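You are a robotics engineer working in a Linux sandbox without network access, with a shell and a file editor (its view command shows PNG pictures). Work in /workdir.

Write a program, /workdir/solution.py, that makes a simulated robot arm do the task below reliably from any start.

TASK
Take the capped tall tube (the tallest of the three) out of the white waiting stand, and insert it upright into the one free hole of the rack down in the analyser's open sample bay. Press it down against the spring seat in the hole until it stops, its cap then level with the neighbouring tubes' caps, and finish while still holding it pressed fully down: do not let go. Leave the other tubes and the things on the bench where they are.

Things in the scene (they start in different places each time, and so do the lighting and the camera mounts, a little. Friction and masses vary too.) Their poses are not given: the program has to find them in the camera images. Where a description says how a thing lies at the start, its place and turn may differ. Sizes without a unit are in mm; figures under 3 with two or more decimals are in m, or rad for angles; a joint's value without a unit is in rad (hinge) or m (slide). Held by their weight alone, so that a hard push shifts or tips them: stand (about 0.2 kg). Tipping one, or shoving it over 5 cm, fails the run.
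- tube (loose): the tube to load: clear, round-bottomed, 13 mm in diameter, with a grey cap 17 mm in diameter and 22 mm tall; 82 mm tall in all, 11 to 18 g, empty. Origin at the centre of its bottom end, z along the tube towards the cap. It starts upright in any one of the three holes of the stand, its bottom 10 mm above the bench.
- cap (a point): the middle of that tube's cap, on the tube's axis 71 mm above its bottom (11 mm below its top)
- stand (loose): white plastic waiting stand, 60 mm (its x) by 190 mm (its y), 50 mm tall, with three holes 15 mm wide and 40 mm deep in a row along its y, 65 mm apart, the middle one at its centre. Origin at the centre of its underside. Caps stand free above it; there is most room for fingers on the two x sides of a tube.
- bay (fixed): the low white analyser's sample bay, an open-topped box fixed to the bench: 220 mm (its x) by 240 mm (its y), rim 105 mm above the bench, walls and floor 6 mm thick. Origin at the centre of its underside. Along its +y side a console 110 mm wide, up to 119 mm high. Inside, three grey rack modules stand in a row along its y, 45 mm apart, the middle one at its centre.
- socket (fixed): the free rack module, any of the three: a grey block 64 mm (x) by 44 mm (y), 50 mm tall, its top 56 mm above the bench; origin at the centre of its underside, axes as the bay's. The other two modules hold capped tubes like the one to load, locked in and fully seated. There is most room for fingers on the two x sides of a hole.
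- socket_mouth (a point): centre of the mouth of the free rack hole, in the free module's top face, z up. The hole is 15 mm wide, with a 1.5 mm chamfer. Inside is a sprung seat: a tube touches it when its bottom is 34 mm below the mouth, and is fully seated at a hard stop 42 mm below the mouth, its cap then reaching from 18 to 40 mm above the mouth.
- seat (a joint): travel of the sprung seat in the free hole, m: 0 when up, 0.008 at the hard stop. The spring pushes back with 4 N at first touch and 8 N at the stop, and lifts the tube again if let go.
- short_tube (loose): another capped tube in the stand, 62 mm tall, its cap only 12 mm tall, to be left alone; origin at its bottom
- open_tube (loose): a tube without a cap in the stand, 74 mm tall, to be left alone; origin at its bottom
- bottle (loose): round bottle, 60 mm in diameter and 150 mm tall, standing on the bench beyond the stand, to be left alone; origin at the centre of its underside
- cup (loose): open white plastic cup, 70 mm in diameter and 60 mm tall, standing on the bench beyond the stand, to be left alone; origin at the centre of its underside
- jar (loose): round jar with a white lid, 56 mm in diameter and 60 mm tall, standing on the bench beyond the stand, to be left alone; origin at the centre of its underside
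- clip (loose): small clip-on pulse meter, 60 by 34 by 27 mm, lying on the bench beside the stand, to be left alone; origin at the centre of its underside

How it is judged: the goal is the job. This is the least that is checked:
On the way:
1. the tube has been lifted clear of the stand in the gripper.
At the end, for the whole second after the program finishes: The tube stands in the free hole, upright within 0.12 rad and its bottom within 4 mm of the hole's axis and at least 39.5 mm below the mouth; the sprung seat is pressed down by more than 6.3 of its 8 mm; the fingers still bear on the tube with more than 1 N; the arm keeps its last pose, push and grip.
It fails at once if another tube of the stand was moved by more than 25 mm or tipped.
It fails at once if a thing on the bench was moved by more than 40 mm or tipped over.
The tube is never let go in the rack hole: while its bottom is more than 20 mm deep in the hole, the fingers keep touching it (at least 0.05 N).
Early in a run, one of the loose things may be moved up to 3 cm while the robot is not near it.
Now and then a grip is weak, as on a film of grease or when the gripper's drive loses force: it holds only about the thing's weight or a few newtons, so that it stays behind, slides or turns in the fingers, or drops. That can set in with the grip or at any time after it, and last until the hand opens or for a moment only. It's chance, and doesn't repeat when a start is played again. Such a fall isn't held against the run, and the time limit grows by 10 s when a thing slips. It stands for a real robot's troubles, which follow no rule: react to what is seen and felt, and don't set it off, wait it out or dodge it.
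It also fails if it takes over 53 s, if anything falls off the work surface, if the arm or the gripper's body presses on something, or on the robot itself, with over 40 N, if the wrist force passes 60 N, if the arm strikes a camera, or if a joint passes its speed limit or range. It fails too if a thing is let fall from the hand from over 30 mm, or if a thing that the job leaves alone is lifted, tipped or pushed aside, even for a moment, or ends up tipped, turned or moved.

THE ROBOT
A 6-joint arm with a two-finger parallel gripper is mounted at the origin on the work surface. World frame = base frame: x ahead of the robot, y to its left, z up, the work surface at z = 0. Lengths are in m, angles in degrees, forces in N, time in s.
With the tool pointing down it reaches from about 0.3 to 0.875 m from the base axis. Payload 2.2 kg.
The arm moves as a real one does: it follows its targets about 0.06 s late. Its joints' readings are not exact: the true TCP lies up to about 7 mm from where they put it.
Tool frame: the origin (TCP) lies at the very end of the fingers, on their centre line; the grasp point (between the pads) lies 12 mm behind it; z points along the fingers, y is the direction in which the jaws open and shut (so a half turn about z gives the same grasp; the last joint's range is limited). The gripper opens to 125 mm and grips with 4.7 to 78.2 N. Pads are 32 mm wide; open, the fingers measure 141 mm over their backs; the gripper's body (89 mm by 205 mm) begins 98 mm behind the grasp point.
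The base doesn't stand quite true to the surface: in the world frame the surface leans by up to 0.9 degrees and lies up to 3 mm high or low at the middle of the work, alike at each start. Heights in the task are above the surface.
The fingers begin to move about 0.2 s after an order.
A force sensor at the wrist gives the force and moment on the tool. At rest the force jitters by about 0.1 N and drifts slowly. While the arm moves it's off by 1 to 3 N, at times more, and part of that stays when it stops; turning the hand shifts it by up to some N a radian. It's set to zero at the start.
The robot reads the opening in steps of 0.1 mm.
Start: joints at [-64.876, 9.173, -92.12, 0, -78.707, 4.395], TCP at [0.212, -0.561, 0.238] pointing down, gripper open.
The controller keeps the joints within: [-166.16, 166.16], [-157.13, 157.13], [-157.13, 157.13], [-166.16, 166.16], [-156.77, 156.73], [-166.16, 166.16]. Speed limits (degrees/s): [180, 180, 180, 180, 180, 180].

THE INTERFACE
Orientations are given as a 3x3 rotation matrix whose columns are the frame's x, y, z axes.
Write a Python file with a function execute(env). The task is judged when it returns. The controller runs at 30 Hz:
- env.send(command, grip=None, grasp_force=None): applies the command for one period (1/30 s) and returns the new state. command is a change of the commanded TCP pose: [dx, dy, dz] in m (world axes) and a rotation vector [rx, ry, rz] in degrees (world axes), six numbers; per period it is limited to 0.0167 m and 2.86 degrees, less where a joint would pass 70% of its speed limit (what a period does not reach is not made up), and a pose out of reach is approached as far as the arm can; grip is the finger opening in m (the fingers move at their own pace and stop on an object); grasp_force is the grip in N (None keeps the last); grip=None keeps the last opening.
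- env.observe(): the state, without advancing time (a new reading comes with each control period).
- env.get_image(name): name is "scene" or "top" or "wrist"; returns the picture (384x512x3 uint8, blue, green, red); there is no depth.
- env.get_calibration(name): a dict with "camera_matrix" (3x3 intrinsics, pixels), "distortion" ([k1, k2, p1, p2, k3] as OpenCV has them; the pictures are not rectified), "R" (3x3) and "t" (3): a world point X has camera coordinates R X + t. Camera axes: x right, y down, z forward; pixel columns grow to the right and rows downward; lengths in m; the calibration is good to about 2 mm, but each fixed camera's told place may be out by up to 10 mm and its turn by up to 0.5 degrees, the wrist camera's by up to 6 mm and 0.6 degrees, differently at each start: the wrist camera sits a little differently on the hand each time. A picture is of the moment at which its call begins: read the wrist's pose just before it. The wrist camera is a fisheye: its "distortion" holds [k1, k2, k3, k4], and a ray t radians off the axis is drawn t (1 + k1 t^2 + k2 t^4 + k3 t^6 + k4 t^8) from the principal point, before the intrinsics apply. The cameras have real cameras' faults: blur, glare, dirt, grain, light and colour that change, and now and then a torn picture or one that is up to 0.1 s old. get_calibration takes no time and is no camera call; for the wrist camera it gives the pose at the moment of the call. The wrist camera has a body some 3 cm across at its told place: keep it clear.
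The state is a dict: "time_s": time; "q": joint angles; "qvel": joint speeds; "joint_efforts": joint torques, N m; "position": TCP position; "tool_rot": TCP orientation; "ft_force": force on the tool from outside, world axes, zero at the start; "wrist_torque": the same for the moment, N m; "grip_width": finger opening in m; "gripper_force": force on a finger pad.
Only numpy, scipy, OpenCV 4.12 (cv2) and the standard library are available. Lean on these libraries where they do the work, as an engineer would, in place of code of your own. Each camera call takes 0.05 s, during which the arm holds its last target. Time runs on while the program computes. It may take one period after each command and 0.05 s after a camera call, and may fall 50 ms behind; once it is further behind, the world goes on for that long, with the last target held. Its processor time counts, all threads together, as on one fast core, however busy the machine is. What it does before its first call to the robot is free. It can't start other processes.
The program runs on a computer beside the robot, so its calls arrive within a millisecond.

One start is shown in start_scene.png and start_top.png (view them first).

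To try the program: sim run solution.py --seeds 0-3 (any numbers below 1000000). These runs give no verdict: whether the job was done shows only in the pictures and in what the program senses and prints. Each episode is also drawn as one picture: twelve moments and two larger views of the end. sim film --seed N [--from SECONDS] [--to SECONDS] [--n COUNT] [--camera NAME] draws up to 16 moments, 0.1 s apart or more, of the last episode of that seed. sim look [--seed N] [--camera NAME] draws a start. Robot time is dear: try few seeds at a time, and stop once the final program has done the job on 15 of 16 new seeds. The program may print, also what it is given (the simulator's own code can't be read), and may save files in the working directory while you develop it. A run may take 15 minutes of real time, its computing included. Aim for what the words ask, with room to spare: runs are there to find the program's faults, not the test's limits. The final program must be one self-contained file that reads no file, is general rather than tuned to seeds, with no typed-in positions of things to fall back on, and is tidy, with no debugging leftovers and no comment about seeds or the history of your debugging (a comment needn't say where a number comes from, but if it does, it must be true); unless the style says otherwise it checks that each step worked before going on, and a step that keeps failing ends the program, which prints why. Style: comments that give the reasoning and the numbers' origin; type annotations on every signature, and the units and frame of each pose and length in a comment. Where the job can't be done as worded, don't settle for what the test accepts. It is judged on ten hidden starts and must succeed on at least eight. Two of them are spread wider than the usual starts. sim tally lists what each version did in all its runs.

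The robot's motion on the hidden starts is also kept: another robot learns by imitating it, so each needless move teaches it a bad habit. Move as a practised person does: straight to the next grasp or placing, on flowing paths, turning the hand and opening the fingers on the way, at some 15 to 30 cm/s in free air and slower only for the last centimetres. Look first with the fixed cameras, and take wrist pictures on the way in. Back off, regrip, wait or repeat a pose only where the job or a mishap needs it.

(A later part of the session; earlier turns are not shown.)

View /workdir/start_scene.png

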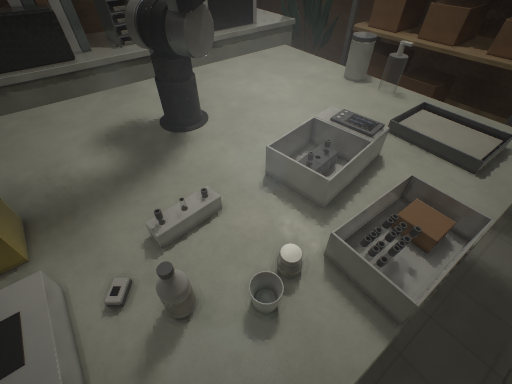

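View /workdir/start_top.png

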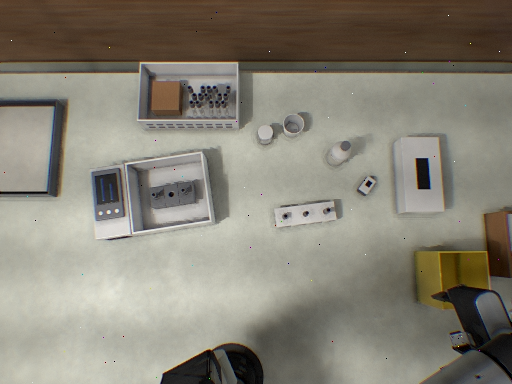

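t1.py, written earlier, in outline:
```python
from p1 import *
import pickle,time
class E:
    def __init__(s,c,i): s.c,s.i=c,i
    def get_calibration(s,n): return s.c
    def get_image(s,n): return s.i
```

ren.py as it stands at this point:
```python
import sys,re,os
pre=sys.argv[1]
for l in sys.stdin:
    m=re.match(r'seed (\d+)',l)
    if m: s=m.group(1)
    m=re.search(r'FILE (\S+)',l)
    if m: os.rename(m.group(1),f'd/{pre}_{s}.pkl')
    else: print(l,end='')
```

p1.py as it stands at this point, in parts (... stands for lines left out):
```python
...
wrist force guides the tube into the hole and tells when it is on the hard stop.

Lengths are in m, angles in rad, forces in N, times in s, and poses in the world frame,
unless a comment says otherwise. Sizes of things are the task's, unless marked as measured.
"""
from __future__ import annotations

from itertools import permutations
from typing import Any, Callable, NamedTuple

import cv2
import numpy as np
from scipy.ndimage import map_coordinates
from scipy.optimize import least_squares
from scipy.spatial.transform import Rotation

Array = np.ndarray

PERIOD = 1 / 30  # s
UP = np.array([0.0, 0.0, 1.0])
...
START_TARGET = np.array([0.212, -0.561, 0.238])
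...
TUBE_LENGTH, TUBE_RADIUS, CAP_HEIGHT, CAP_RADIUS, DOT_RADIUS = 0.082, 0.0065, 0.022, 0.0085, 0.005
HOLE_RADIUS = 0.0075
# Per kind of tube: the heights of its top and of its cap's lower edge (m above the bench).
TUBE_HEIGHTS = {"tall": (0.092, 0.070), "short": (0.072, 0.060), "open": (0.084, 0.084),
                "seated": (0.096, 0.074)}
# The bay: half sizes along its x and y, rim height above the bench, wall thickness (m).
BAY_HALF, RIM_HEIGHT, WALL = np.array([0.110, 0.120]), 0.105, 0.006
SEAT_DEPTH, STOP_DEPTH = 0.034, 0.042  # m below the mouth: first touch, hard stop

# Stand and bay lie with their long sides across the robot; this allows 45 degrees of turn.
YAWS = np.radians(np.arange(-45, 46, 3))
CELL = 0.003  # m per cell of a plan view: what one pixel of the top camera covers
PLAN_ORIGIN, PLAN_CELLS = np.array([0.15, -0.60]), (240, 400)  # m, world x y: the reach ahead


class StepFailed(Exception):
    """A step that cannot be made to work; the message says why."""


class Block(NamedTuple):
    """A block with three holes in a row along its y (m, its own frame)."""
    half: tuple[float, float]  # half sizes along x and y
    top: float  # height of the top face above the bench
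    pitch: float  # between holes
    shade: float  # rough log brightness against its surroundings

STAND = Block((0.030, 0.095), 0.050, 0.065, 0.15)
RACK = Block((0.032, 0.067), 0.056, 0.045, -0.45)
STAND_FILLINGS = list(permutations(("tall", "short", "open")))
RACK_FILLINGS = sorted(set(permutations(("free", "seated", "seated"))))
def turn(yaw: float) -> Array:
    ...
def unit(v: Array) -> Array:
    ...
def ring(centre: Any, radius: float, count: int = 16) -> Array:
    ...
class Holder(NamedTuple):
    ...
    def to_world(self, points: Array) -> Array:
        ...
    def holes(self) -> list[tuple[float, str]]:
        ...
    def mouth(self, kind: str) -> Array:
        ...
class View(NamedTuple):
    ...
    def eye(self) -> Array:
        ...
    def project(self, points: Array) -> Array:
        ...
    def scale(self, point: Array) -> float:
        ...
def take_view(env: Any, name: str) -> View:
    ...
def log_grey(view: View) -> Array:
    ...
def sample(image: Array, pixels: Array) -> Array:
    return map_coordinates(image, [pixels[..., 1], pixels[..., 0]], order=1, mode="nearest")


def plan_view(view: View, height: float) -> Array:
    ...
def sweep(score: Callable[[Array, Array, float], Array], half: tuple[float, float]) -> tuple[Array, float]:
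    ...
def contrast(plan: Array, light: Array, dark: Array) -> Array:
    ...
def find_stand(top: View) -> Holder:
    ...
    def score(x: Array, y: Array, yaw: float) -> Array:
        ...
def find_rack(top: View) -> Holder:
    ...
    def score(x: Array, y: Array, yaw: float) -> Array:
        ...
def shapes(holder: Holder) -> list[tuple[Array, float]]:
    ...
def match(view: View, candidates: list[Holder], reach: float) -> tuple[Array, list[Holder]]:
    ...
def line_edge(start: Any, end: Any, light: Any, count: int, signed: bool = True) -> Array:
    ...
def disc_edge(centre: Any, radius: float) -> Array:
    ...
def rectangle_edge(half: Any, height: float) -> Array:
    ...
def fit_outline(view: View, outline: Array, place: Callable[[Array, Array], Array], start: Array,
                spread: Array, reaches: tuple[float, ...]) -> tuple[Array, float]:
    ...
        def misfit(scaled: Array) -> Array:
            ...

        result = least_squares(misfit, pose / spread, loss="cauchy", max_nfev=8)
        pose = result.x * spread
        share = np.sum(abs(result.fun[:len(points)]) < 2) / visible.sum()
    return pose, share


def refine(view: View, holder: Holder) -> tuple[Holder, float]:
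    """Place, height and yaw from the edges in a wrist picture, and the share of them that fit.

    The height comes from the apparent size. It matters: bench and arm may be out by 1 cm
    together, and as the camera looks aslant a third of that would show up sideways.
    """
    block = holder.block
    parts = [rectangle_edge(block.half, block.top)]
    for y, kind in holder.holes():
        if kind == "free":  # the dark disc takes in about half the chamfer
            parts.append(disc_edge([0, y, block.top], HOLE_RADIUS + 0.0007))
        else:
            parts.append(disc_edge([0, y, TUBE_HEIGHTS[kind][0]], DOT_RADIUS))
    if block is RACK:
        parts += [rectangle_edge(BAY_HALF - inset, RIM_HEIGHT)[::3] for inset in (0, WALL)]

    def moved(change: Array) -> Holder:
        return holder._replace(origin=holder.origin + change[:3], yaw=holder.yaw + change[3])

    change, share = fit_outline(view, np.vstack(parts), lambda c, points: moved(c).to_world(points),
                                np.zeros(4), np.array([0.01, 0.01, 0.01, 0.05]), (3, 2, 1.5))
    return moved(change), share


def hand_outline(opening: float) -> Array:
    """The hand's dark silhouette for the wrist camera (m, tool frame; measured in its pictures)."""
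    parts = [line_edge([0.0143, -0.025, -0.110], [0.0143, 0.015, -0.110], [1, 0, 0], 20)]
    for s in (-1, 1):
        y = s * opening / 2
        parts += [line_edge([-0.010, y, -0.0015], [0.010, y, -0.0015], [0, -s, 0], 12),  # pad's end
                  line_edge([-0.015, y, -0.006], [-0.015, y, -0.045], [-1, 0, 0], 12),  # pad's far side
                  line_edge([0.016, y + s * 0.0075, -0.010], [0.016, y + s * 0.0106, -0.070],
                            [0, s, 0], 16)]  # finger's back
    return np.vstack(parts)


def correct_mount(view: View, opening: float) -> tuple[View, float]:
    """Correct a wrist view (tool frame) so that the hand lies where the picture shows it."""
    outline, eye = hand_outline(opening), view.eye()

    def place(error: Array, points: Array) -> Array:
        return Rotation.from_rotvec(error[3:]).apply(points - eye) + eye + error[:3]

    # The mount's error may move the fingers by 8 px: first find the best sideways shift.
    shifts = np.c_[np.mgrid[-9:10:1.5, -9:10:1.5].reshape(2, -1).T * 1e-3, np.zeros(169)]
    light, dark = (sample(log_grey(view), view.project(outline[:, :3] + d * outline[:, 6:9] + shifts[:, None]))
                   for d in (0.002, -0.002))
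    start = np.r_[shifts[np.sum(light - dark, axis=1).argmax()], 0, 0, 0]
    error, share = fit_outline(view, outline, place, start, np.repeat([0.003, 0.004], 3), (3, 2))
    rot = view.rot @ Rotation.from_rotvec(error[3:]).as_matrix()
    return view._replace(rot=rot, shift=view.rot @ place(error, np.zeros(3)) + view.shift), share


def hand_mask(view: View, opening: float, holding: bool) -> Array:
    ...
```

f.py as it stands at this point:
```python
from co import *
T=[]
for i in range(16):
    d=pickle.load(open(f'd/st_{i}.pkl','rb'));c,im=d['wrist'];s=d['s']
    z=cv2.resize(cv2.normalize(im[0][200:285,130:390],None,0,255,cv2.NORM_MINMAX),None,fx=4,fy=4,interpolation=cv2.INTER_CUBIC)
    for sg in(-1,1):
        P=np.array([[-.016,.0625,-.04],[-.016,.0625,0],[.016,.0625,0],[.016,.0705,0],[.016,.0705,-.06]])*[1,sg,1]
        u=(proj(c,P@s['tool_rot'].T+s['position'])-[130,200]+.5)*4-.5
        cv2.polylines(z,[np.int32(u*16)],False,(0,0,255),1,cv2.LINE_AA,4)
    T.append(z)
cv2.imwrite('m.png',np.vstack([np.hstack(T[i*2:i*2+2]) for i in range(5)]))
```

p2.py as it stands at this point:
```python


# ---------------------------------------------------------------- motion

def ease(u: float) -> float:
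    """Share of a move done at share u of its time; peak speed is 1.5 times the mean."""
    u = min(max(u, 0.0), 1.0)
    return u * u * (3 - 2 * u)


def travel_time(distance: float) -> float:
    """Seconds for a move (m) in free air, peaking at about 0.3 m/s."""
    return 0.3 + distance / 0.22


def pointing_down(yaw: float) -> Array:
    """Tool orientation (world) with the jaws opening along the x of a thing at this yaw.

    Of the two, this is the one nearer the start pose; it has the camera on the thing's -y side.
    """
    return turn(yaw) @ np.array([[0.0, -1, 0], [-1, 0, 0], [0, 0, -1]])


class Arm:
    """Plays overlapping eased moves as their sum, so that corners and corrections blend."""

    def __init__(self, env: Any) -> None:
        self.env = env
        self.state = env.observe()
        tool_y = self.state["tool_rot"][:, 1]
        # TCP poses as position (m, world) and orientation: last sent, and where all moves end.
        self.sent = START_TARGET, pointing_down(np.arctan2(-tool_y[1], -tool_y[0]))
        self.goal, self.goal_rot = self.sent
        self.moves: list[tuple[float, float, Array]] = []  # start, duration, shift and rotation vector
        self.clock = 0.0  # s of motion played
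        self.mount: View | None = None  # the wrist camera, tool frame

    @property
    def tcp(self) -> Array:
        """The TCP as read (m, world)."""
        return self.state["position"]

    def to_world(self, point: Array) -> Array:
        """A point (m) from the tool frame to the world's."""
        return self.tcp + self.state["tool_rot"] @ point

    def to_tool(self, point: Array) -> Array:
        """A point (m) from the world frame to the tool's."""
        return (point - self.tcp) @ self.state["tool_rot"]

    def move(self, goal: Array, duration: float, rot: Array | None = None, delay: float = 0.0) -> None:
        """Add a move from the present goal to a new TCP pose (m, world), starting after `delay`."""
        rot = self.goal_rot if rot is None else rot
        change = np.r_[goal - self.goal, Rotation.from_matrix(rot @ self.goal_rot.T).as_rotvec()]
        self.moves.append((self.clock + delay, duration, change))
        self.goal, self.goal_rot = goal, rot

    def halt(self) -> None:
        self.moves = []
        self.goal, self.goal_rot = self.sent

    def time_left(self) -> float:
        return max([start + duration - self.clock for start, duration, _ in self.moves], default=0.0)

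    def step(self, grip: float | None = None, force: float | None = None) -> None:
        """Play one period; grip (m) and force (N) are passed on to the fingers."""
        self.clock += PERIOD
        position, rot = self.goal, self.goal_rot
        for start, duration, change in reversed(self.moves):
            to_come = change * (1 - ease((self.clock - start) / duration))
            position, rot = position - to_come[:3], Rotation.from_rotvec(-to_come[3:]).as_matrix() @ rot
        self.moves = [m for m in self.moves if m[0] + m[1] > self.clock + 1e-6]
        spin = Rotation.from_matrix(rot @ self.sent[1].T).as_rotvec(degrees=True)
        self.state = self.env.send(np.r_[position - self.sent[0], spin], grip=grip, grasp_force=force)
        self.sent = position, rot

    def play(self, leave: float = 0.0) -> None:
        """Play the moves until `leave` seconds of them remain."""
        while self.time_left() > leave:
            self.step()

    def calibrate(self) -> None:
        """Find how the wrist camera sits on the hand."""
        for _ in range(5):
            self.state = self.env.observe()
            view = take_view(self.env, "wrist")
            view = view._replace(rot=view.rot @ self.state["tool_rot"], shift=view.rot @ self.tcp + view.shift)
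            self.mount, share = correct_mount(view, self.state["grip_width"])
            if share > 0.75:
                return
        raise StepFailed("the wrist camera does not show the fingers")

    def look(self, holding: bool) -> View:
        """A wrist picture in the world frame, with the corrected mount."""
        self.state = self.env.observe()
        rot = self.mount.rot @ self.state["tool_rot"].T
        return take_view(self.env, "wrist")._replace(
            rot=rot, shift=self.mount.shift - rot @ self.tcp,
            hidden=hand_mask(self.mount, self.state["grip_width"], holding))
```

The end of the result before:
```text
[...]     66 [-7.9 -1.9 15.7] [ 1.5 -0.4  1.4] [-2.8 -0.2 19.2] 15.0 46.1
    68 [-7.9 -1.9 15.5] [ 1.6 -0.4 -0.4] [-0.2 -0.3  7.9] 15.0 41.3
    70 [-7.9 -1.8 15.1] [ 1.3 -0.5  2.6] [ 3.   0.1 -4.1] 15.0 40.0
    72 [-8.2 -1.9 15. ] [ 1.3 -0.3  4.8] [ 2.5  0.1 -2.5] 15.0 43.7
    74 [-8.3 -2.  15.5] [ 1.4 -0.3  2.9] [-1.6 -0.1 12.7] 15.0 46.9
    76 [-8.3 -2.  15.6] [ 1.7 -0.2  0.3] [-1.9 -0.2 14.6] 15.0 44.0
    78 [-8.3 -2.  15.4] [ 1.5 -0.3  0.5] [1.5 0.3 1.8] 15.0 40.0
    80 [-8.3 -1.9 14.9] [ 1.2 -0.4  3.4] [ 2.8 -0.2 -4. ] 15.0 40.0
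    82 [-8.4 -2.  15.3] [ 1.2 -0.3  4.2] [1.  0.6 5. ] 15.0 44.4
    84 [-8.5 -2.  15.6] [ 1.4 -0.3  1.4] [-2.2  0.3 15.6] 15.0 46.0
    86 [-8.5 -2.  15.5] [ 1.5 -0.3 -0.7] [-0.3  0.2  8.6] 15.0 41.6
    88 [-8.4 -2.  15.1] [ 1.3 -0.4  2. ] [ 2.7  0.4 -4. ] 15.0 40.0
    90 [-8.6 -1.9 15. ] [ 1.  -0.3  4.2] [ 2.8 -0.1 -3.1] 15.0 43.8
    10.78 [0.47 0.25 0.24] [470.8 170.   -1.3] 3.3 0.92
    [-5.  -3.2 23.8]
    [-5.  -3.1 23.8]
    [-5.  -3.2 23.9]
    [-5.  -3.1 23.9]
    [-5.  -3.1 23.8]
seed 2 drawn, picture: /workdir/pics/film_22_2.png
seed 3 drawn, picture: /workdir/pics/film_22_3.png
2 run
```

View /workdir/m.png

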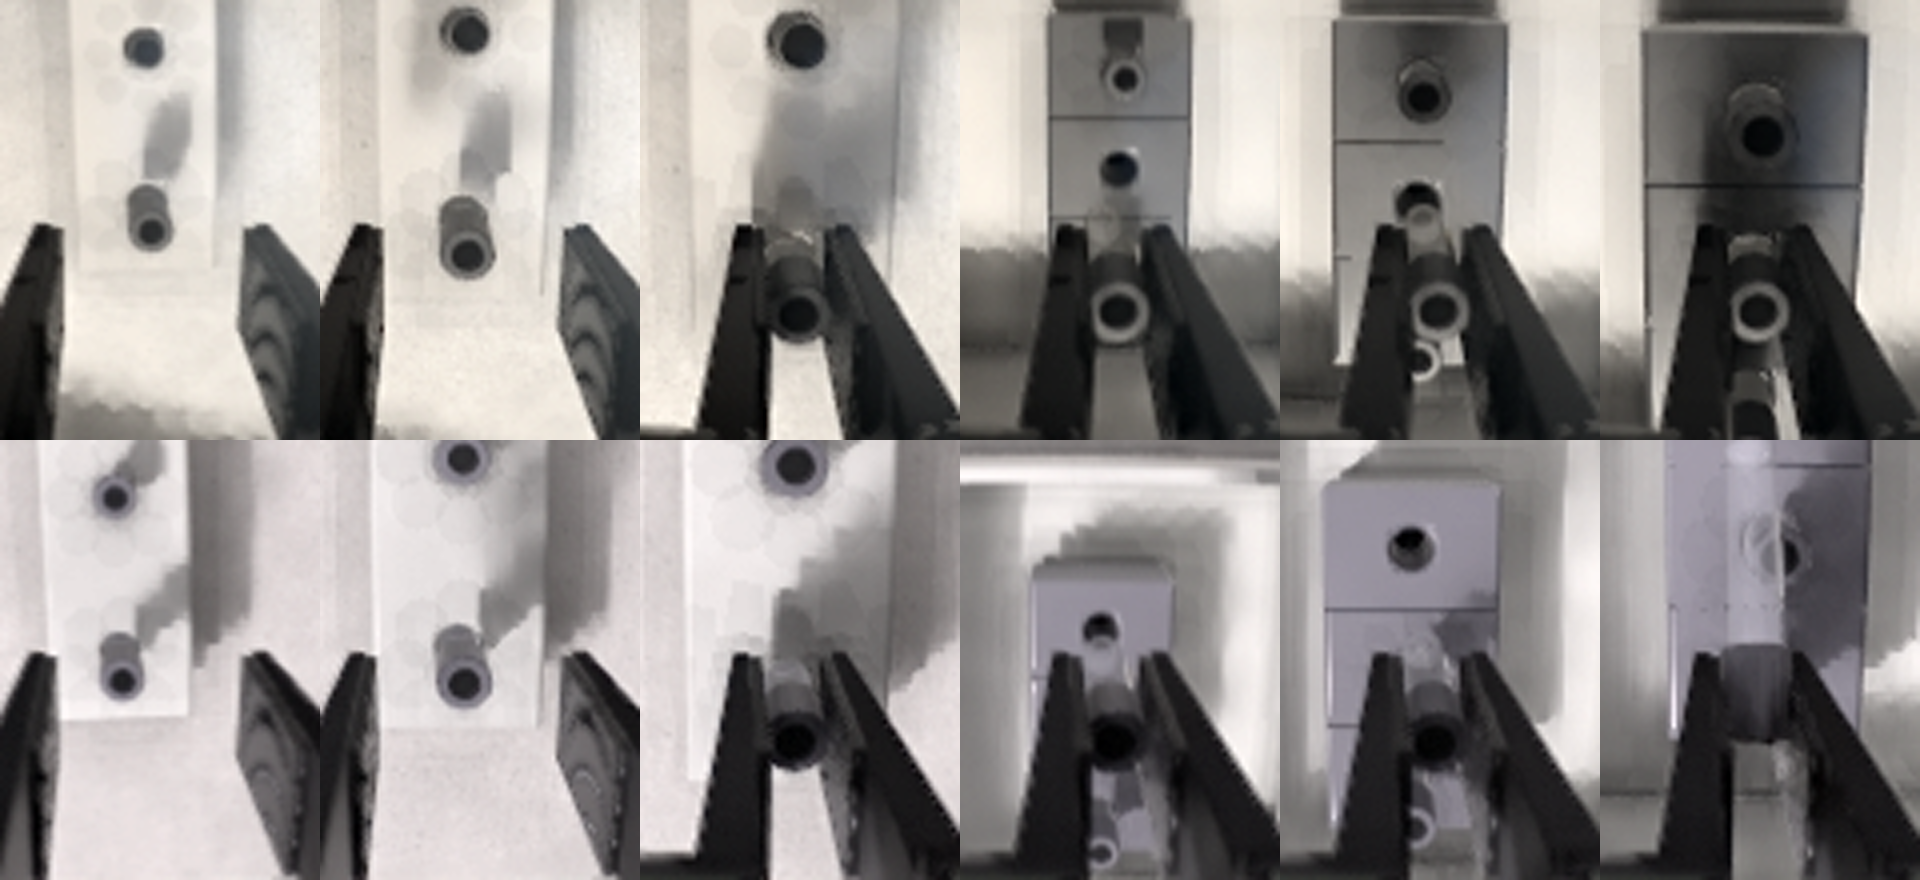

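```bash
cd /workdir; python3 - <<'E'
s=open('p1.py').read()
s=s.replace("from scipy.ndimage import map_coordinates\n","")
s=s.replace('''    return map_coordinates(image, [pixels[..., 1], pixels[..., 0]], order=1, mode="nearest")''','''    """The image at a table of pixels (column, row)."""
    return cv2.remap(image, pixels.astype(np.float32), None, cv2.INTER_LINEAR, borderMode=cv2.BORDER_REPLICATE)''')
a=s.index('def refine(');b=s.index('def hand_outline')
s=s[:a]+'''def edge_support(view: View, outline: Array, shifts: Array) -> Array:
    """Per shift (m, the view's frame) and outline point: how clear the edge there is, -1 to 1."""
    pixels = view.project(outline[:, :3] + shifts[:, None])
    across = unit(view.project(outline[:, :3] + 1e-3 * outline[:, 6:9]) - view.project(outline[:, :3]))
    image = log_grey(view)
    rise = sample(image, pixels + across) - sample(image, pixels - across)
    rise = np.where(outline[:, 9] > 0, rise, abs(rise))
    # Saturating from 20% contrast on lets many faint edges outvote a few strong ones.
    return rise / (abs(rise) + 0.2) * (sample(view.hidden, pixels) == 0)


def best_shift(view: View, outline: Array, shifts: Array) -> Array:
    """The one of these shifts (m, the view's frame) that lays the outline best on edges."""
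    return shifts[edge_support(view, outline, shifts).mean(axis=1).argmax()]


def level_grid(reach: float, step: float) -> Array:
    """Shifts (m) along x and y, up to `reach`."""
    count = round(reach / step)
    return np.mgrid[-count:count + 1, -count:count + 1, :1].reshape(3, -1).T * step


def spot_edge(holder: Holder, y: float, kind: str) -> Array:
    """Outline (m, the holder's frame) of the dark spot that a hole with this content shows."""
    if kind == "free":  # the dark disc takes in about half the chamfer
        return disc_edge([0, y, holder.block.top], HOLE_RADIUS + 0.0007)
    return disc_edge([0, y, TUBE_HEIGHTS[kind][0]], DOT_RADIUS)


def holder_outline(holder: Holder) -> Array:
    """All of a holder's edges (m, its own frame); for the rack also the bay's rim."""
    block = holder.block
    parts = [rectangle_edge(block.half, block.top)] + [spot_edge(holder, *hole) for hole in holder.holes()]
    if block is RACK:
        parts += [rectangle_edge(BAY_HALF - inset, RIM_HEIGHT)[::3] for inset in (0, WALL)]
    return np.vstack(parts)


def placed(outline: Array, holder: Holder) -> Array:
    """An outline (m) from the holder's frame to the world's."""
    rot = turn(holder.yaw).T
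    return np.c_[holder.to_world(outline[:, :3]), outline[:, 3:6] @ rot, outline[:, 6:9] @ rot, outline[:, 9]]


def snap(view: View, holder: Holder, reach: float) -> Holder:
    """The holder moved level, by up to `reach` (m), onto its edges to within a pixel."""
    shifts = level_grid(reach, 1 / view.scale(holder.origin))
    return holder._replace(origin=holder.origin + best_shift(view, placed(holder_outline(holder), holder), shifts))


def refine(view: View, holder: Holder) -> tuple[Holder, float]:
    """Place, height and yaw from the edges in a picture, and the share of them that fit.

    The height comes from the apparent size. It matters: bench and arm may be out by 1 cm
    together, and as the wrist camera looks aslant a third of that would show up sideways.
    """
    def moved(change: Array) -> Holder:
        return holder._replace(origin=holder.origin + change[:3], yaw=holder.yaw + change[3])

    change, share = fit_outline(view, holder_outline(holder), lambda c, points: moved(c).to_world(points),
                                np.zeros(4), np.array([0.01, 0.01, 0.01, 0.05]), (3, 2, 1.5))
    return moved(change), share


def spot_strength(view: View, holder: Holder, y: float, kind: str) -> float:
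    """How clearly the hole at y (m, the holder's frame) shows this content's spot, up to 1."""
    shifts = level_grid(0.002, 0.001)
    support = edge_support(view, placed(spot_edge(holder, y, kind), holder), shifts)
    # The weaker half of the ring decides: a shadow gives an arc, a spot the whole circle.
    return float(max(np.sort(support, axis=1)[:, :8].mean(axis=1).max(), 0))


def vacancy(view: View, rack: Holder) -> Array:
    """Per rack hole, the evidence that it is free: an open mouth and no cap above it."""
    return np.array([spot_strength(view, rack, y, "free") - spot_strength(view, rack, y, "seated")
                     for y, _ in rack.holes()])


'''+s[b:]
a=s.index('    shifts = np.c_[np.mgrid[-9');b=s.index('    error, share = fit')
s=s[:a]+"    start = np.r_[best_shift(view, outline, level_grid(0.009, 0.001)), 0, 0, 0]\n"+s[b:]
open('p1.py','w').write(s)
E
cat > t2.py <<'E'
from t1 import *
for i in range(16):
    d=pickle.load(open(f'd/st_{i}.pkl','rb'));top,sc,w=(V(d[n][0],d[n][1][0]) for n in('top','scene','wrist'))
    h=find_rack(top);t=time.process_time();h1,s1=refine(top,snap(top,h,.006));h2,s2=refine(sc,snap(sc,h1._replace(origin=h.origin),.03))
    a,b=vacancy(top,h1),vacancy(sc,h2)
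    print(i,h1.origin*1e3,round(np.degrees(h1.yaw),1),(h2.origin-h1.origin)*1e3,round(s1,2),round(s2,2),a,b,np.argmax(a+b),round(time.process_time()-t,2),correct_mount(tool(w,d['s']),.125)[1])
for i in (2,3):
    I=pickle.load(open(f'd/r_{i}.pkl','rb'))[1];top=V(*I[0][2:]);h=find_rack(top);h=h._replace(yaw=refine(top,h)[0].yaw,filling=RACK_FILLINGS[3-i]);mt,_=correct_mount(tool(V(*I[2][2:]),I[2][1]),.125)
    ref=None
    for n,s,c,im in I[5:]:
        R=mt.rot@s['tool_rot'].T;v=V(c,im)._replace(rot=R,shift=mt.shift-R@s['position'],hidden=hand_mask(mt,s['grip_width'],True))
        tv=mt._replace(grey=v.grey)
        if ref is None: ref=np.array([0,0,-.026])+best_shift(tv,disc_edge([0,0,-.026],.005),level_grid(.004,.00025));print(ref*1e3);continue
        sh=np.arange(-.03,.026,.0005)[:,None]*UP;e=edge_support(tv,disc_edge(ref,.005),sh).mean(1)
        t=time.process_time();g,q=refine(v,snap(v,h,.025));print(g.origin*1e3,np.degrees(g.yaw).round(1),round(q,2),vacancy(v,g),round(time.process_time()-t,3),sh[e.argmax()]*1e3,e.max())
E
OMP_NUM_THREADS=1 python3 t2.py
```

```text
0 [459.04 138.15   4.53] -14.2 [-8.3   0.88  4.1 ] 0.63 0.65 [-0.69 -0.24  0.37] [ 0.05 -0.09  0.74] 2 0.06 0.97
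1 [457.13 332.15  -0.89] 12.6 [-12.34  16.48 -17.86] 0.53 0.7 [-0.72  0.89 -0.41] [-0.2   0.71  0.04] 1 0.05 0.99
2 [622.08 262.74   3.82] -12.3 [-12.11   0.04  -0.22] 0.56 0.7 [-0.65  0.91 -0.22] [-0.27  0.81 -0.11] 1 0.05 1.0
3 [475.22 162.61   2.17] 2.3 [-3.21  7.69 -7.12] 0.73 0.72 [ 0.55 -0.25 -0.67] [ 0.78 -0.12 -0.18] 0 0.05 0.95
4 [563.58 260.67  -8.15] -12.7 [-7.27  3.73 11.54] 0.64 0.63 [-0.89 -0.9   0.82] [-0.74 -0.71  0.8 ] 2 0.05 1.0
5 [640.75 272.07  -8.45] -6.7 [-8.31  4.21  4.6 ] 0.69 0.72 [ 0.76 -0.33 -0.64] [ 0.85 -0.06 -0.05] 0 0.05 0.8
6 [613.85 167.69  -0.58] -3.6 [-0.61  1.68  3.79] 0.65 0.68 [ 0.87 -0.9  -0.89] [ 0.79 -0.43 -0.31] 0 0.05 0.97
7 [582.37 132.84  -4.26] -7.5 [-0.37  3.86  7.02] 0.64 0.62 [-0.31 -0.34  0.91] [-0.59 -0.36  0.66] 2 0.05 0.95
8 [473.08 229.23   7.32] 8.4 [ -9.84  27.2  -29.95] 0.55 0.57 [-0.9 -0.9  0.9] [-0.77 -0.75  0.77] 2 0.04 1.0
9 [617.85 127.15   2.22] 7.7 [-15.09  -2.38   1.46] 0.77 0.74 [ 0.83 -0.8  -0.8 ] [ 0.88 -0.04  0.03] 0 0.05 1.0
10 [501.82 110.25  -4.45] -10.2 [2.23 4.12 7.38] 0.64 0.68 [-0.9   0.61 -0.89] [0.03 0.64 0.02] 1 0.06 1.0
11 [484.44 247.27  -2.9 ] -13.7 [ 2.49 -7.68  1.16] 0.57 0.61 [-0.73  0.73 -0.7 ] [-0.76  0.78 -0.71] 1 0.04 1.0
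12 [514.37 329.73  -2.38] -9.4 [-1.8  -8.59 -7.61] 0.57 0.58 [-0.64 -0.88  0.78] [-0.71 -0.69  0.59] 2 0.05 0.98
13 [538.68 249.39  12.19] -7.6 [-13.94  -3.21 -15.97] 0.61 0.64 [-0.66 -0.81  0.86] [-0.21 -0.03  0.82] 2 0.05 0.98
14 [472.05 127.99   5.25] 10.4 [-10.2    6.68  -8.59] 0.55 0.52 [-0.89  0.68 -0.79] [-0.72  0.65 -0.71] 1 0.05 1.0
15 [495.22 174.6    5.33] -13.0 [ -9.04   9.5  -15.72] 0.58 0.72 [-0.89 -0.89  0.91] [-0.63 -0.71  0.68] 2 0.05 0.97
[  0.25   0.   -26.  ]
[610.14 263.58  -3.75] -10.6 0.85 [-0.63  0.69  0.  ] 0.018 [0. 0. 2.] 0.72108215
[610.22 262.55  -3.67] -10.6 0.86 [-0.58  0.02  0.  ] 0.02 [0. 0. 2.] 0.74267125
[610.1  262.02  -3.19] -10.5 0.81 [-0.64  0.    0.  ] 0.025 [0. 0. 2.] 0.76015294
[  0.25   0.   -26.  ]
[470.09 170.76  -1.72] 3.2 0.78 [0. 0. 0.] 0.018 [0. 0. 0.] 0.78646755
[470.35 170.47  -1.26] 3.3 0.81 [0.74 0.   0.  ] 0.02 [-0.  -0.  -0.5] 0.80935395
[470.77 169.95  -1.3 ] 3.3 0.91 [ 0.39 -0.29  0.  ] 0.022 [0. 0. 8.] 0.25296986
```

```bash
cd /workdir; python3 - <<'E'
s=open('p1.py').read()
s=s.replace('''first find the best sideways shift.
    start = np.r_[best_shift(view, outline, level_grid(0.009, 0.001)), 0, 0, 0]''','''first find the best plain shift.
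    shifts = np.vstack([level_grid(0.009, 0.001) + z * UP for z in (-0.004, 0, 0.004)])
    start = np.r_[best_shift(view, outline, shifts), 0, 0, 0]''').replace("3), (3, 2))","3), (3, 3, 2))")
s=s.replace("from itertools","from collections import deque\nfrom itertools")
s=s.replace('''class Block(''','''class TubeLost(Exception):
    """The tube is no longer between the fingers."""


class Block(''')
s=s.replace('''# Stand and bay lie''','''OPENING = 0.05  # m: 16 mm clear of the cap on each side, and hardly wider than the stand
GRIP_FORCE = 45.0  # N: two pads hold the 15 N of the final push down to a friction of 0.17
FULL_GRIP_FORCE = 75.0  # N: near the gripper's most, for a tube that slides
GRIP_DEPTH = 0.026  # m from the cap's top down to the fingertips: the whole cap is on the pads
SEATED_FORCE = 11.5  # N: clearly over the spring's 8 N, so only the hard stop gives it

# Stand and bay lie''')
open('p1.py','w').write(s)
s=open('p2.py').read()
s=s.replace('''tool frame

    @property''','''tool frame
        self.forces: deque[Array] = deque(maxlen=15)  # N, world: the last half second
        self.holding = False

    @property''')
s=s.replace('''        self.sent = position, rot
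''','''        self.velocity = (position - self.sent[0]) / PERIOD
        self.sent = position, rot
        self.forces.append(self.state["ft_force"])
        if self.holding and self.state["grip_width"] < 1.5 * TUBE_RADIUS:
            raise TubeLost
''')
s=s.replace('''        self.clock = 0.0''','''        self.velocity = np.zeros(3)  # m/s, world, as sent
        self.clock = 0.0''')
s=s.replace('''    def halt(self) -> None:
        self.moves = []
        self.goal, self.goal_rot = self.sent
''','''    def halt(self) -> None:
        """Drop the remaining moves and brake evenly within 0.2 s."""
        self.moves = []
        self.goal, self.goal_rot = self.sent
        for k in range(5):
            self.move(self.goal + self.velocity * PERIOD * (5 - k) / 6, PERIOD, delay=k * PERIOD)
''')
s=s.replace("def look(self, holding: bool)","def look(self)").replace('"], holding))','"], self.holding))')
s=s.replace('''    def calibrate(''','''    def close(self) -> None:
        """Grip, and check that it is the cap's width that stops the fingers."""
        self.step(0.0, GRIP_FORCE)
        for _ in range(40):
            before = self.state["grip_width"]
            self.step()
            if before - self.state["grip_width"] < 0.0002 and before < 3 * CAP_RADIUS and not self.moves:
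                break
        if abs(self.state["grip_width"] - 2 * CAP_RADIUS) > 0.004:  # the pads give by some 1.5 mm
            raise TubeLost
        self.holding = True

    def open(self) -> None:
        """Open the fingers, returning as soon as they are clear of a cap."""
        self.holding = False
        for _ in range(30):
            self.step(OPENING, GRIP_FORCE)
            if self.state["grip_width"] > 4 * CAP_RADIUS:
                return
        raise StepFailed("the fingers do not open")

    def calibrate(''')
open('p2.py','w').write(s)
E
cat > p3.py <<'E'


# ---------------------------------------------------------------- the job

class Grip(NamedTuple):
    """The centres of the held tube's two ends (m, tool frame)."""
    top: Array
    bottom: Array


def survey(env: Any) -> tuple[Holder, Holder]:
    """The stand and the rack, and what is in their holes, from the fixed cameras."""
    for _ in range(4):
        top, scene = take_view(env, "top"), take_view(env, "scene")
        # The tubes' heights show best from the side. The cameras may disagree by 3 cm.
        stand = find_stand(top)
        candidates = [stand._replace(filling=filling) for filling in STAND_FILLINGS]
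        from_top, stands = match(top, candidates, 0.012)
        from_side, _ = match(scene, candidates, 0.03)
        best = np.argmax(from_top + from_side)

        rack, share = refine(top, snap(top, find_rack(top), 0.006))
        rack = snap(top, rack._replace(origin=rack.origin * [1, 1, 0]), 0.006)  # too far off to tell height
        free = vacancy(top, rack) + vacancy(scene, refine(scene, snap(scene, rack, 0.03))[0])
        if from_top[best] > 0.4 and from_side[best] > 0.4 and share > 0.3 and free.max() > 0.3:
            filling = tuple("free" if i == free.argmax() else "seated" for i in range(3))
            print("#survey", from_top[best], from_side.round(2), share, free.round(2), (stands[best].origin*1e3).round(), (rack.origin*1e3).round())
            return stands[best], rack._replace(filling=filling)
    raise StepFailed("the fixed cameras do not show the stand and a free rack hole")


def sight(view: View, holder: Holder) -> Holder | None:
    """The holder as a wrist picture shows it, or None if the picture does not."""
    if holder.block is STAND:  # it is loose: it may have been moved 3 cm, and turned, since last seen
        candidates = [holder._replace(yaw=holder.yaw + extra) for extra in np.radians(np.arange(-16, 17, 4))]
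        scores, found = match(view, candidates, 0.055)
        rough = found[scores.argmax()]
    else:
        rough = snap(view, holder, 0.028)
    seen, share = refine(view, rough)
    print("#sight", (seen.origin*1e3).round(1), round(np.degrees(seen.yaw), 1), round(share, 2), [round(spot_strength(view, seen, *h), 2) for h in seen.holes()])
    return seen if share > 0.5 else None


def home_in(arm: Arm, holder: Holder, kind: str, point: Array, height: float) -> Holder:
    """Steer `point` (m, tool frame) to `height` (m) over the hole with this content.

    Pictures are taken on the move until two agree, since one alone may be torn or old.
    """
    earlier: list[Array] = []
    for _ in range(8):
        seen = sight(arm.look(), holder)
        if seen is not None:
            holder, rot = seen, pointing_down(seen.yaw)
            goal = holder.mouth(kind) + height * UP - rot @ point
            # Sideways faster than down, so that the last of the way is straight down.
            level = np.r_[goal[:2], arm.goal[2]]
            arm.move(level, travel_time(np.linalg.norm(level - arm.goal)), rot)
            arm.move(goal, 0.35 + abs(goal[2] - level[2]) / 0.14)
            if any(np.linalg.norm(seen.origin - origin) < 0.003 for origin in earlier):
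                return holder
            earlier.append(seen.origin)
        for _ in range(7):
            arm.step()
    raise StepFailed(f"the wrist camera does not find the {'stand' if holder.block is STAND else 'rack'}")


def cap_shift(arm: Arm, top: Array, shifts: Array) -> Array | None:
    """Which of these shifts takes `top` to the held cap's dark centre (m, tool frame), if any."""
    for _ in range(2):
        view = arm.mount._replace(grey=arm.look().grey)
        support = edge_support(view, disc_edge(top, DOT_RADIUS), shifts).mean(axis=1)
        print("#cap", round(arm.state["time_s"], 2), (shifts[support.argmax()]*1e3).round(1), support.max().round(2))
        if support.max() > 0.3:
            return shifts[support.argmax()]
    return None


def check_grip(arm: Arm, grip: Grip) -> Grip:
    """The grip as it is now: the tube may have slid along the fingers."""
    slide = cap_shift(arm, grip.top, (np.arange(-0.05, 0, 0.0005) - grip.top[2])[:, None] * UP)
    if slide is None:
        raise TubeLost
    # 2.5 mm of slide is one pixel; less cannot be told from a change of light.
    return Grip(grip.top + slide, grip.bottom + slide) if abs(slide[2]) > 0.0025 else grip


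def travel(arm: Arm, goal: Array, rot: Array, ceiling: float, lift: float = 0.0) -> None:
    """Plan an arch to a TCP pose (m, world): `lift` (m) straight up, then across at z = ceiling."""
    ceiling = max(ceiling, arm.goal[2], goal[2])
    rise, fall = ceiling - arm.goal[2], ceiling - goal[2]
    rise_time, cross_time = 0.3 + rise / 0.17, travel_time(np.linalg.norm((goal - arm.goal)[:2]))
    clear = next(t for t in np.arange(0, rise_time + PERIOD, PERIOD) if rise * ease(t / rise_time) >= min(lift, rise))
    turn_time = Rotation.from_matrix(rot @ arm.goal_rot.T).magnitude() / 0.9  # peaks under 86 degrees/s
    cross_time = max(cross_time, turn_time)
    arm.move(np.r_[arm.goal[:2], ceiling], rise_time)
    arm.move(np.r_[goal[:2], ceiling], cross_time, rot, delay=clear)
    fall_time = min(cross_time, 0.3 + fall / 0.1)
    arm.move(goal, fall_time, delay=clear + cross_time - 0.8 * fall_time)


def pick(arm: Arm, stand: Holder) -> tuple[Holder, Grip]:
    """Grip the tall tube by its cap."""
    top = TUBE_HEIGHTS["tall"][0] - STAND.top  # m above the mouth
    travel(arm, stand.mouth("tall") + (top + 0.045) * UP, pointing_down(stand.yaw), 0.0)
    arm.step(OPENING, GRIP_FORCE)
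    arm.play(leave=0.35)
    stand = home_in(arm, stand, "tall", np.zeros(3), top + 0.02)
    arm.move(arm.goal - (0.02 + GRIP_DEPTH) * UP, max(0.7, arm.time_left() + 0.3))
    arm.play(leave=0.2)  # the fingers start 0.2 s after the order
    arm.close()
    # The jaws centre the tube along tool y. Along tool x its bottom is where the hole is.
    stand = sight(arm.look(), stand) or stand
    bottom = arm.to_tool(stand.mouth("tall") + (top - TUBE_LENGTH) * UP)
    print("#bottom", (bottom*1e3).round(1))
    bottom[1] = 0
    lean = cap_shift(arm, bottom - TUBE_LENGTH * UP, level_grid(0.005, 0.00025))
    if lean is None:
        raise TubeLost
    return stand, Grip(bottom - TUBE_LENGTH * UP + lean, bottom)


class Probe:
    """Feeds the held tube down a hole by feel."""

    def __init__(self, arm: Arm, mouth: Array, grip: Grip) -> None:
        self.arm, self.mouth, self.grip = arm, mouth, grip  # mouth: m, world
        self.zero = np.median(arm.forces, axis=0)  # N, world

    def depth(self) -> float:
        """Of the tube's bottom below the mouth (m), if it has not slid."""
        return self.mouth[2] - self.arm.to_world(self.grip.bottom)[2]

    def feed(self, depth: float, speed: float, limit: float) -> bool:
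        """Go down at `speed` (m/s) to `depth` (m); False if a push of `limit` (N) comes first."""
        for _ in range(150):
            if self.depth() < -0.004:  # the sensor's offset changes with every move
                self.zero = np.median(self.arm.forces, axis=0)
            force = self.arm.state["ft_force"] - self.zero
            if force[2] > limit or self.depth() >= depth:
                print("#feed", round(self.arm.state["time_s"], 2), ((self.mouth-self.arm.to_world(self.grip.bottom))*1e3).round(1), force.round(1))
                return bool(force[2] <= limit)
            # Give way to a sideways push over the sensor's 1 N of error, and slow down as the
            # push builds: the arm is stiff, some 10 N/mm, and answers two periods late.
            side = np.linalg.norm(force[:2])
            give = force[:2] / max(side, 1) * np.clip(0.003 * (side - 1), 0, 0.015)
            down = min(speed, 0.002 + speed * (1 - force[2] / limit))
            self.arm.move(self.arm.goal + PERIOD * np.r_[give, -down], PERIOD)
            self.arm.step()
        return False

    def enter(self) -> None:
        """Get the tube 28 mm into the hole, which is short of the bottom of either kind.

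        A tube can only turn in the fingers about tool y. So if its bottom lands beside the
        hole, try along tool x; going back over the hole then rights it.
        """
        across, tried = self.arm.goal_rot[:, 0], 0.0
        for offset in (0.0, 0.006, -0.006, 0.012, -0.012):  # m; the round bottom finds a hole 4 mm off
            if offset:
                self.arm.halt()
                self.arm.move(self.arm.goal + (max(self.depth(), 0) + 0.01) * UP, 0.35)
                self.arm.move(self.arm.goal + (offset - tried) * across, 0.35, delay=0.2)
                self.arm.play()
                self.grip, tried = check_grip(self.arm, self.grip), offset
            if self.feed(0.008, 0.03, 5.0):
                self.arm.move(self.arm.goal - offset * across, 0.3)
                if self.feed(0.028, 0.03 if offset else 0.06, 7.0):
                    return
                tried = 0.0
        raise StepFailed("the tube does not go into the hole")

    def withdraw(self) -> float:
        """How far straight up (m) takes the tube clear of the neighbours' caps."""
        return self.depth() + 0.045


def bring(arm: Arm, holder: Holder, kind: str, grip: Grip) -> tuple[Holder, Probe]:
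    """Carry the tube to the hole for this content and put it in."""
    rot = pointing_down(holder.yaw)
    hang = -(rot @ grip.bottom)  # m, world: from the tube's bottom to the TCP
    # The bottom passes 30 mm over the bay's rim, more than the tube can slide and still be held.
    # It starts sideways only when level with the other tubes' tops.
    goal = np.r_[holder.mouth(kind)[:2], RIM_HEIGHT + 0.03] + hang
    travel(arm, goal, rot, goal[2], lift=0.085 + hang[2] - arm.goal[2])
    arm.play(leave=0.2)
    grip = check_grip(arm, grip)
    holder = home_in(arm, holder, kind, grip.bottom, 0.014)
    arm.play(leave=0.2)
    probe = Probe(arm, holder.mouth(kind), grip)
    probe.enter()
    return holder, probe


def press(probe: Probe) -> bool:
    """Press the tube onto the hard stop; False if it slides in the fingers instead."""
    arm = probe.arm
    if probe.feed(STOP_DEPTH + 0.003, 0.025, SEATED_FORCE):
        # The hand is past the stop without the push: squeeze harder and use the 8 mm more
        # that still leave the fingertips clear of the rack.
        print("The tube slides in the fingers; gripping harder.")
        arm.step(force=FULL_GRIP_FORCE)
        if probe.feed(probe.grip.bottom[2] - 0.003, 0.025, SEATED_FORCE):
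            probe.grip = check_grip(arm, probe.grip)
            return False
    probe.grip = check_grip(arm, probe.grip)
    for _ in range(4):
        arm.step()
    push = np.mean(list(arm.forces)[-3:], axis=0)[2] - probe.zero[2]
    print(f"The tube is {1000 * probe.depth():.1f} mm deep, pressed with {push:.1f} N.")
    return push > 9.5 and probe.depth() > STOP_DEPTH - 0.004


def load_tube(env: Any) -> None:
    arm = Arm(env)
    stand, rack = survey(env)
    arm.calibrate()
    for _ in range(4):
        try:
            stand, grip = pick(arm, stand)
            rack, probe = bring(arm, rack, "free", grip)
            if press(probe):
                return
            print("The grip is too weak to press; taking the tube back to the stand to grip it anew.")
            stand, probe = bring(arm, stand, "tall", probe.grip)
            probe.feed(min(0.04, probe.grip.bottom[2] - 0.003), 0.025, 3.0)
            arm.open()
        except TubeLost:
            print("The tube has left the fingers.", arm.state["time_s"], arm.tcp)
            arm.halt()
            arm.open()
    raise StepFailed("the tube was not seated in four tries")


def execute(env: Any) -> None:
    cv2.setNumThreads(1)  # processor time counts over all threads
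    try:
        load_tube(env)
    except StepFailed as failure:
        print(f"Stopped: {failure}.")
E
cat > go.sh <<'E'
cat p1.py p2.py p3.py $2 rec.py > dev.py; sim run dev.py --seeds $1 | python3 ren.py r | sed 's/(forces smoothed.*limit)//' | grep -v 'printed:'
E
OMP_NUM_THREADS=1 python3 t2.py | head -16 | awk '{printf $NF" "}'; bash go.sh 3-8
```

```text
0.99 0.98 1.0 1.0 1.0 0.95 0.98 0.94 1.0 1.0 1.0 0.99 1.0 0.98 1.0 0.96 seed 3: ran (11.26 s, 0.31 s of it while the program computed)
  peaks : {'wrist_N': 12.71, 'joint_speed': 0.22}
    #survey 0.7207364439964294 [0.41 0.38 0.4  0.39 0.49 0.7 ] 0.7309644670050761 [ 1.33 -0.44 -0.79] [ 561. -267.    0.] [475. 163.   0.]
    #sight [ 559.  -255.9   -5.5] 8.7 0.95 [0.75, 0.76, 0.78]
    #sight [ 559.  -255.8   -6.1] 8.4 0.95 [0.75, 0.75, 0.79]
    #sight [ 558.8 -258.2   -9.8] 8.4 0.82 [0.79, 0.76, 0.0]
    #bottom [ 2.2  0.9 59.9]
    #cap 4.28 [-3.8  0.2  0. ] 0.79
    #cap 6.62 [0.  0.  0.1] 0.79
    #sight [ 4.702e+02  1.712e+02 -3.000e-01] 3.1 0.75 [0.28, 0.0, 0.0]
    #sight [470.3 170.9  -1.8] 3.1 0.82 [0.77, 0.0, 0.0]
    #feed 8.24 [-0.4  0.   8.3] [-0.2 -0.1  0.7]
    #feed 8.64 [-0.5  0.9 28.3] [-0.2 -0.7  0.7]
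    #feed 9.44 [-0.6  1.  45.4] [-1.4 -0.8  7.1]
    The tube slides in the fingers; gripping harder.
    #feed 9.78 [-0.6  1.  47.6] [-2.2 -0.7 12.5]
    #cap 9.78 [0.  0.  0.1] 0.81
    The tube is 47.6 mm deep, pressed with 13.0 N.
seed 4: ran (11.75 s, 0.37 s of it while the program computed)
  peaks : {'wrist_N': 12.3, 'joint_speed': 0.3}
    #survey 0.6588656306266785 [0.36 0.53 0.51 0.78 0.36 0.46] 0.6446700507614214 [-1.59 -1.59  1.51] [ 480. -114.    0.] [564. 261.   0.]
    #sight [ 484.  -114.1   -2.6] -11.9 0.74 [0.75, 0.65, 0.75]
    #sight [ 484.2 -114.4   -1.6] -11.8 0.74 [0.76, 0.65, 0.73]
    #sight [ 484.1 -115.    -3.4] -11.9 0.76 [0.76, 0.64, 0.0]
    #bottom [ 0.5  0.  57.9]
    #cap 4.73 [-3.  -0.5  0. ] 0.8
    #cap 7.25 [0.  0.  1.6] 0.84
    #sight [561.8 258.9  -1.3] -10.9 0.86 [0.75, 0.76, 0.71]
    #sight [561.9 258.9  -0.8] -10.9 0.91 [0.76, 0.78, 0.65]
    #feed 8.87 [-0.4  0.1  8.5] [ 0.1 -0.1  0.4]
    #feed 9.27 [-0.3  0.3 29.7] [ 0.5 -0.4  0.3]
    #feed 10.27 [-0.9 -0.1 44.3] [-2.1 -0.5 11.9]
    #cap 10.27 [0.  0.  1.6] 0.85
    The tube is 44.3 mm deep, pressed with 12.7 N.
seed 5: ran (14.34 s, 0.36 s of it while the program computed)
  peaks : {'wrist_N': 12.31, 'joint_speed': 0.19}
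    #survey 0.7335463166236877 [0.73 0.41 0.48 0.37 0.39 0.47] 0.6903553299492385 [ 1.54 -0.37 -0.56] [ 627. -201.    0.] [641. 269.   0.]
    #sight [ 628.5 -197.3   -5.6] 7.5 0.83 [0.79, 0.81, 0.0]
    #sight [ 628.7 -197.4   -4.9] 7.6 0.81 [0.79, 0.81, 0.0]
    #sight [ 663.5 -234.5    2.2] 16.6 0.58 [0.0, 0.18, 0.0]
    #bottom [ 40.3 -39.4  49.2]
    #cap 4.42 [5. 5. 0.] 0.17
    #cap 4.47 [-5.   1.5  0. ] 0.16
    The tube has left the fingers. 4.475 [ 0.63773517 -0.26212462  0.06133434]
    #sight [ 638.5 -265.3   15.4] 2.6 0.43 [0.03, 0.15, 0.0]
    #sight [ 628.6 -197.4   -4.3] 8.0 0.69 [0.66, 0.28, 0.0]
    #sight [ 628.8 -197.4   -4.8] 7.6 0.69 [0.7, 0.77, 0.0]
    #sight [ 663.  -228.6  -17.6] 17.6 0.44 [0.0, 0.24, 0.0]
    #bottom [-0.1  0.2 56.1]
    #cap 6.89 [-0.2 -0.2  0. ] 0.77
    #cap 9.97 [0.  0.  0.4] 0.77
    #sight [631.7 273.4  -1.9] -5.4 0.83 [0.18, 0.0, 0.0]
    #sight [631.9 273.6  -2.6] -5.2 0.83 [0.4, 0.0, 0.0]
    #feed 11.59 [-0.5  0.1  8.3] [0.1 0.1 0.5]
    #feed 11.99 [-0.2  0.2 29.6] [ 0.  -0.   0.3]
    #feed 12.86 [-0.7  0.1 41.6] [-2.3 -0.3 11.7]
    #cap 12.86 [0.  0.  0.9] 0.81
    The tube is 41.7 mm deep, pressed with 12.7 N.
seed 6: ran (11.91 s, 0.39 s of it while the program computed)
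  peaks : {'wrist_N': 12.87, 'joint_speed': 0.26}
    #survey 0.7499203681945801 [0.48 0.42 0.73 0.51 0.46 0.42] 0.6548223350253807 [ 1.67 -1.36 -1.15] [ 636. -213.    0.] [614. 168.   0.]
    #sight [ 634.7 -206.5   -6.1] -11.5 0.63 [0.2, 0.77, 0.81]
    #sight [ 634.5 -205.9   -6.9] -11.7 0.6 [0.24, 0.74, 0.8]
    #sight [ 633.4 -207.1  -18.8] -11.1 0.89 [0.33, 0.0, 0.0]
    #bottom [ 1.2  1.4 68.2]
    #cap 4.62 [-5.  1.  0.] 0.64
    #cap 7.04 [-0.  -0.  -3.2] 0.64
    #sight [611.3 172.2  -2.4] -2.7 0.76 [0.57, 0.0, 0.0]
    #sight [611.4 171.6  -2.7] -2.7 0.8 [0.72, 0.0, 0.0]
    #feed 8.69 [-0.4  0.   8.6] [-0.1  0.   0.6]
    #feed 9.06 [-0.3  0.1 28.5] [ 0.3 -0.1  0.3]
    #feed 9.69 [-0.6  0.  45.3] [-0.9  0.1  4.5]
    The tube slides in the fingers; gripping harder.
    #feed 10.43 [-1.2  0.1 52.9] [-2.3 -0.4 12.2]
    #cap 10.43 [0.  0.  1.5] 0.66
    The tube is 53.0 mm deep, pressed with 13.0 N.
seed 7: ran (17.07 s, 0.34 s of it while the program computed)
  peaks : {'wrist_N': 12.14, 'joint_speed': 0.22}
    #survey 0.7944010496139526 [0.68 0.32 0.38 0.35 0.38 0.35] 0.6395939086294417 [-0.87 -0.71  1.59] [ 555. -330.    0.] [582. 133.   0.]
    #sight [ 554.5 -324.7   -3. ] 12.4 0.76 [0.75, 0.75, 0.0]
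    #sight [ 554.5 -325.4   -1.9] 12.9 0.73 [0.74, 0.76, 0.0]
    #sight [ 521.9 -400.1    5.6] 4.1 0.41 [0.1, 0.0, 0.0]
    #bottom [-0.3 -0.  56.2]
    #cap 3.88 [ 0.8 -0.2  0. ] 0.72
    #cap 7.29 [-0.  -0.  -1.2] 0.69
    #sight [579.6 136.   -3.1] -7.0 0.92 [0.73, 0.73, 0.41]
    #sight [579.6 135.7  -4.5] -7.0 0.9 [0.73, 0.75, 0.68]
    #feed 8.94 [-0.5  0.2  8.6] [-0.  -0.2  0.2]
    #feed 9.31 [-0.3  0.1 28.5] [-0.1 -0.2  3.1]
    #feed 9.91 [-0.7  0.  36.3] [-2.1 -0.3 11.7]
    #cap 9.91 [-0.  -0.  -0.7] 0.72
    The tube is 36.4 mm deep, pressed with 12.3 N.
    The grip is too weak to press; taking the tube back to the stand to grip it anew.
    #cap 13.46 [-0.  -0.  -0.2] 0.62
    #sight [ 576.8 -335.6   13.4] -3.1 0.4 [0.65, 0.0, 0.0]
    #sight [ 578.8 -332.3  -12. ] -6.6 0.38 [0.65, 0.0, 0.0]
    #sight [ 580.1 -333.1   -1.2] -5.7 0.4 [0.47, 0.0, 0.0]
    #sight [ 580.6 -339.    18.7] -3.7 0.32 [0.58, 0.0, 0.0]
    #sight [ 576.1 -330.1  -36. ] -4.5 0.44 [0.75, 0.0, 0.0]
    #sight [ 578.5 -337.8   -4.7] -5.8 0.33 [0.67, 0.0, 0.0]
    #sight [ 579.3 -332.   -29.4] -7.1 0.46 [0.74, 0.0, 0.0]
    #sight [ 580.4 -332.7  -24.9] -7.3 0.47 [0.73, 0.0, 0.0]
    Stopped: the wrist camera does not find the stand.
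seed 8: ran (13.87 s, 0.36 s of it while the program computed)
  peaks : {'wrist_N': 12.36, 'joint_speed': 0.24}
    #survey 0.7625241279602051 [0.51 0.36 0.43 0.44 0.51 0.83] 0.5482233502538071 [-1.59 -1.56  1.65] [ 513. -258.    0.] [473. 236.   0.]
    #sight [ 513.2 -246.8   -6.3] 4.2 0.86 [0.67, 0.77, 0.77]
    #sight [ 513.5 -247.1   -5.8] 4.4 0.86 [0.65, 0.77, 0.78]
    #sight [ 513.1 -248.    -5.8] 4.5 0.83 [0.64, 0.76, 0.0]
    #bottom [ 0.9  1.1 56.2]
    #cap 4.22 [-1.  0.  0.] 0.79
    The tube has left the fingers. 4.7083 [ 0.50905289 -0.18237489  0.09819396]
    #sight [ 513.6 -247.4   -4.4] 4.6 0.88 [0.69, 0.79, 0.76]
    #sight [ 513.7 -247.2   -4.3] 4.6 0.83 [0.69, 0.79, 0.78]
    #sight [ 513.2 -248.2   -6.2] 4.5 0.82 [0.64, 0.77, 0.0]
    #bottom [ 0.6  0.4 57.8]
    #cap 6.46 [0.2 0.2 0. ] 0.78
    #cap 9.44 [-0.  -0.  -0.3] 0.77
    #sight [469.3 238.   -2.1] 8.9 0.74 [0.77, 0.77, 0.67]
    #sight [469.3 237.5  -1.6] 9.1 0.79 [0.78, 0.79, 0.74]
    #feed 11.06 [-0.4  0.1  8.4] [-0.1 -0.2 -0.1]
    #feed 11.43 [-0.3  0.1 28.2] [-0.3 -0.1  0.2]
    #feed 12.39 [-0.6  0.1 43.9] [-1.8 -1.1 11.6]
    #cap 12.39 [0.  0.  0.2] 0.77
    The tube is 43.9 mm deep, pressed with 12.6 N.
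seed 3 drawn, picture: /workdir/pics/film_28_3.png
seed 4 drawn, picture: /workdir/pics/film_28_4.png
seed 5 drawn, picture: /workdir/pics/film_28_5.png
seed 6 drawn, picture: /workdir/pics/film_28_6.png
seed 7 drawn, picture: /workdir/pics/film_28_7.png
seed 8 drawn, picture: /workdir/pics/film_28_8.png
6 run
```

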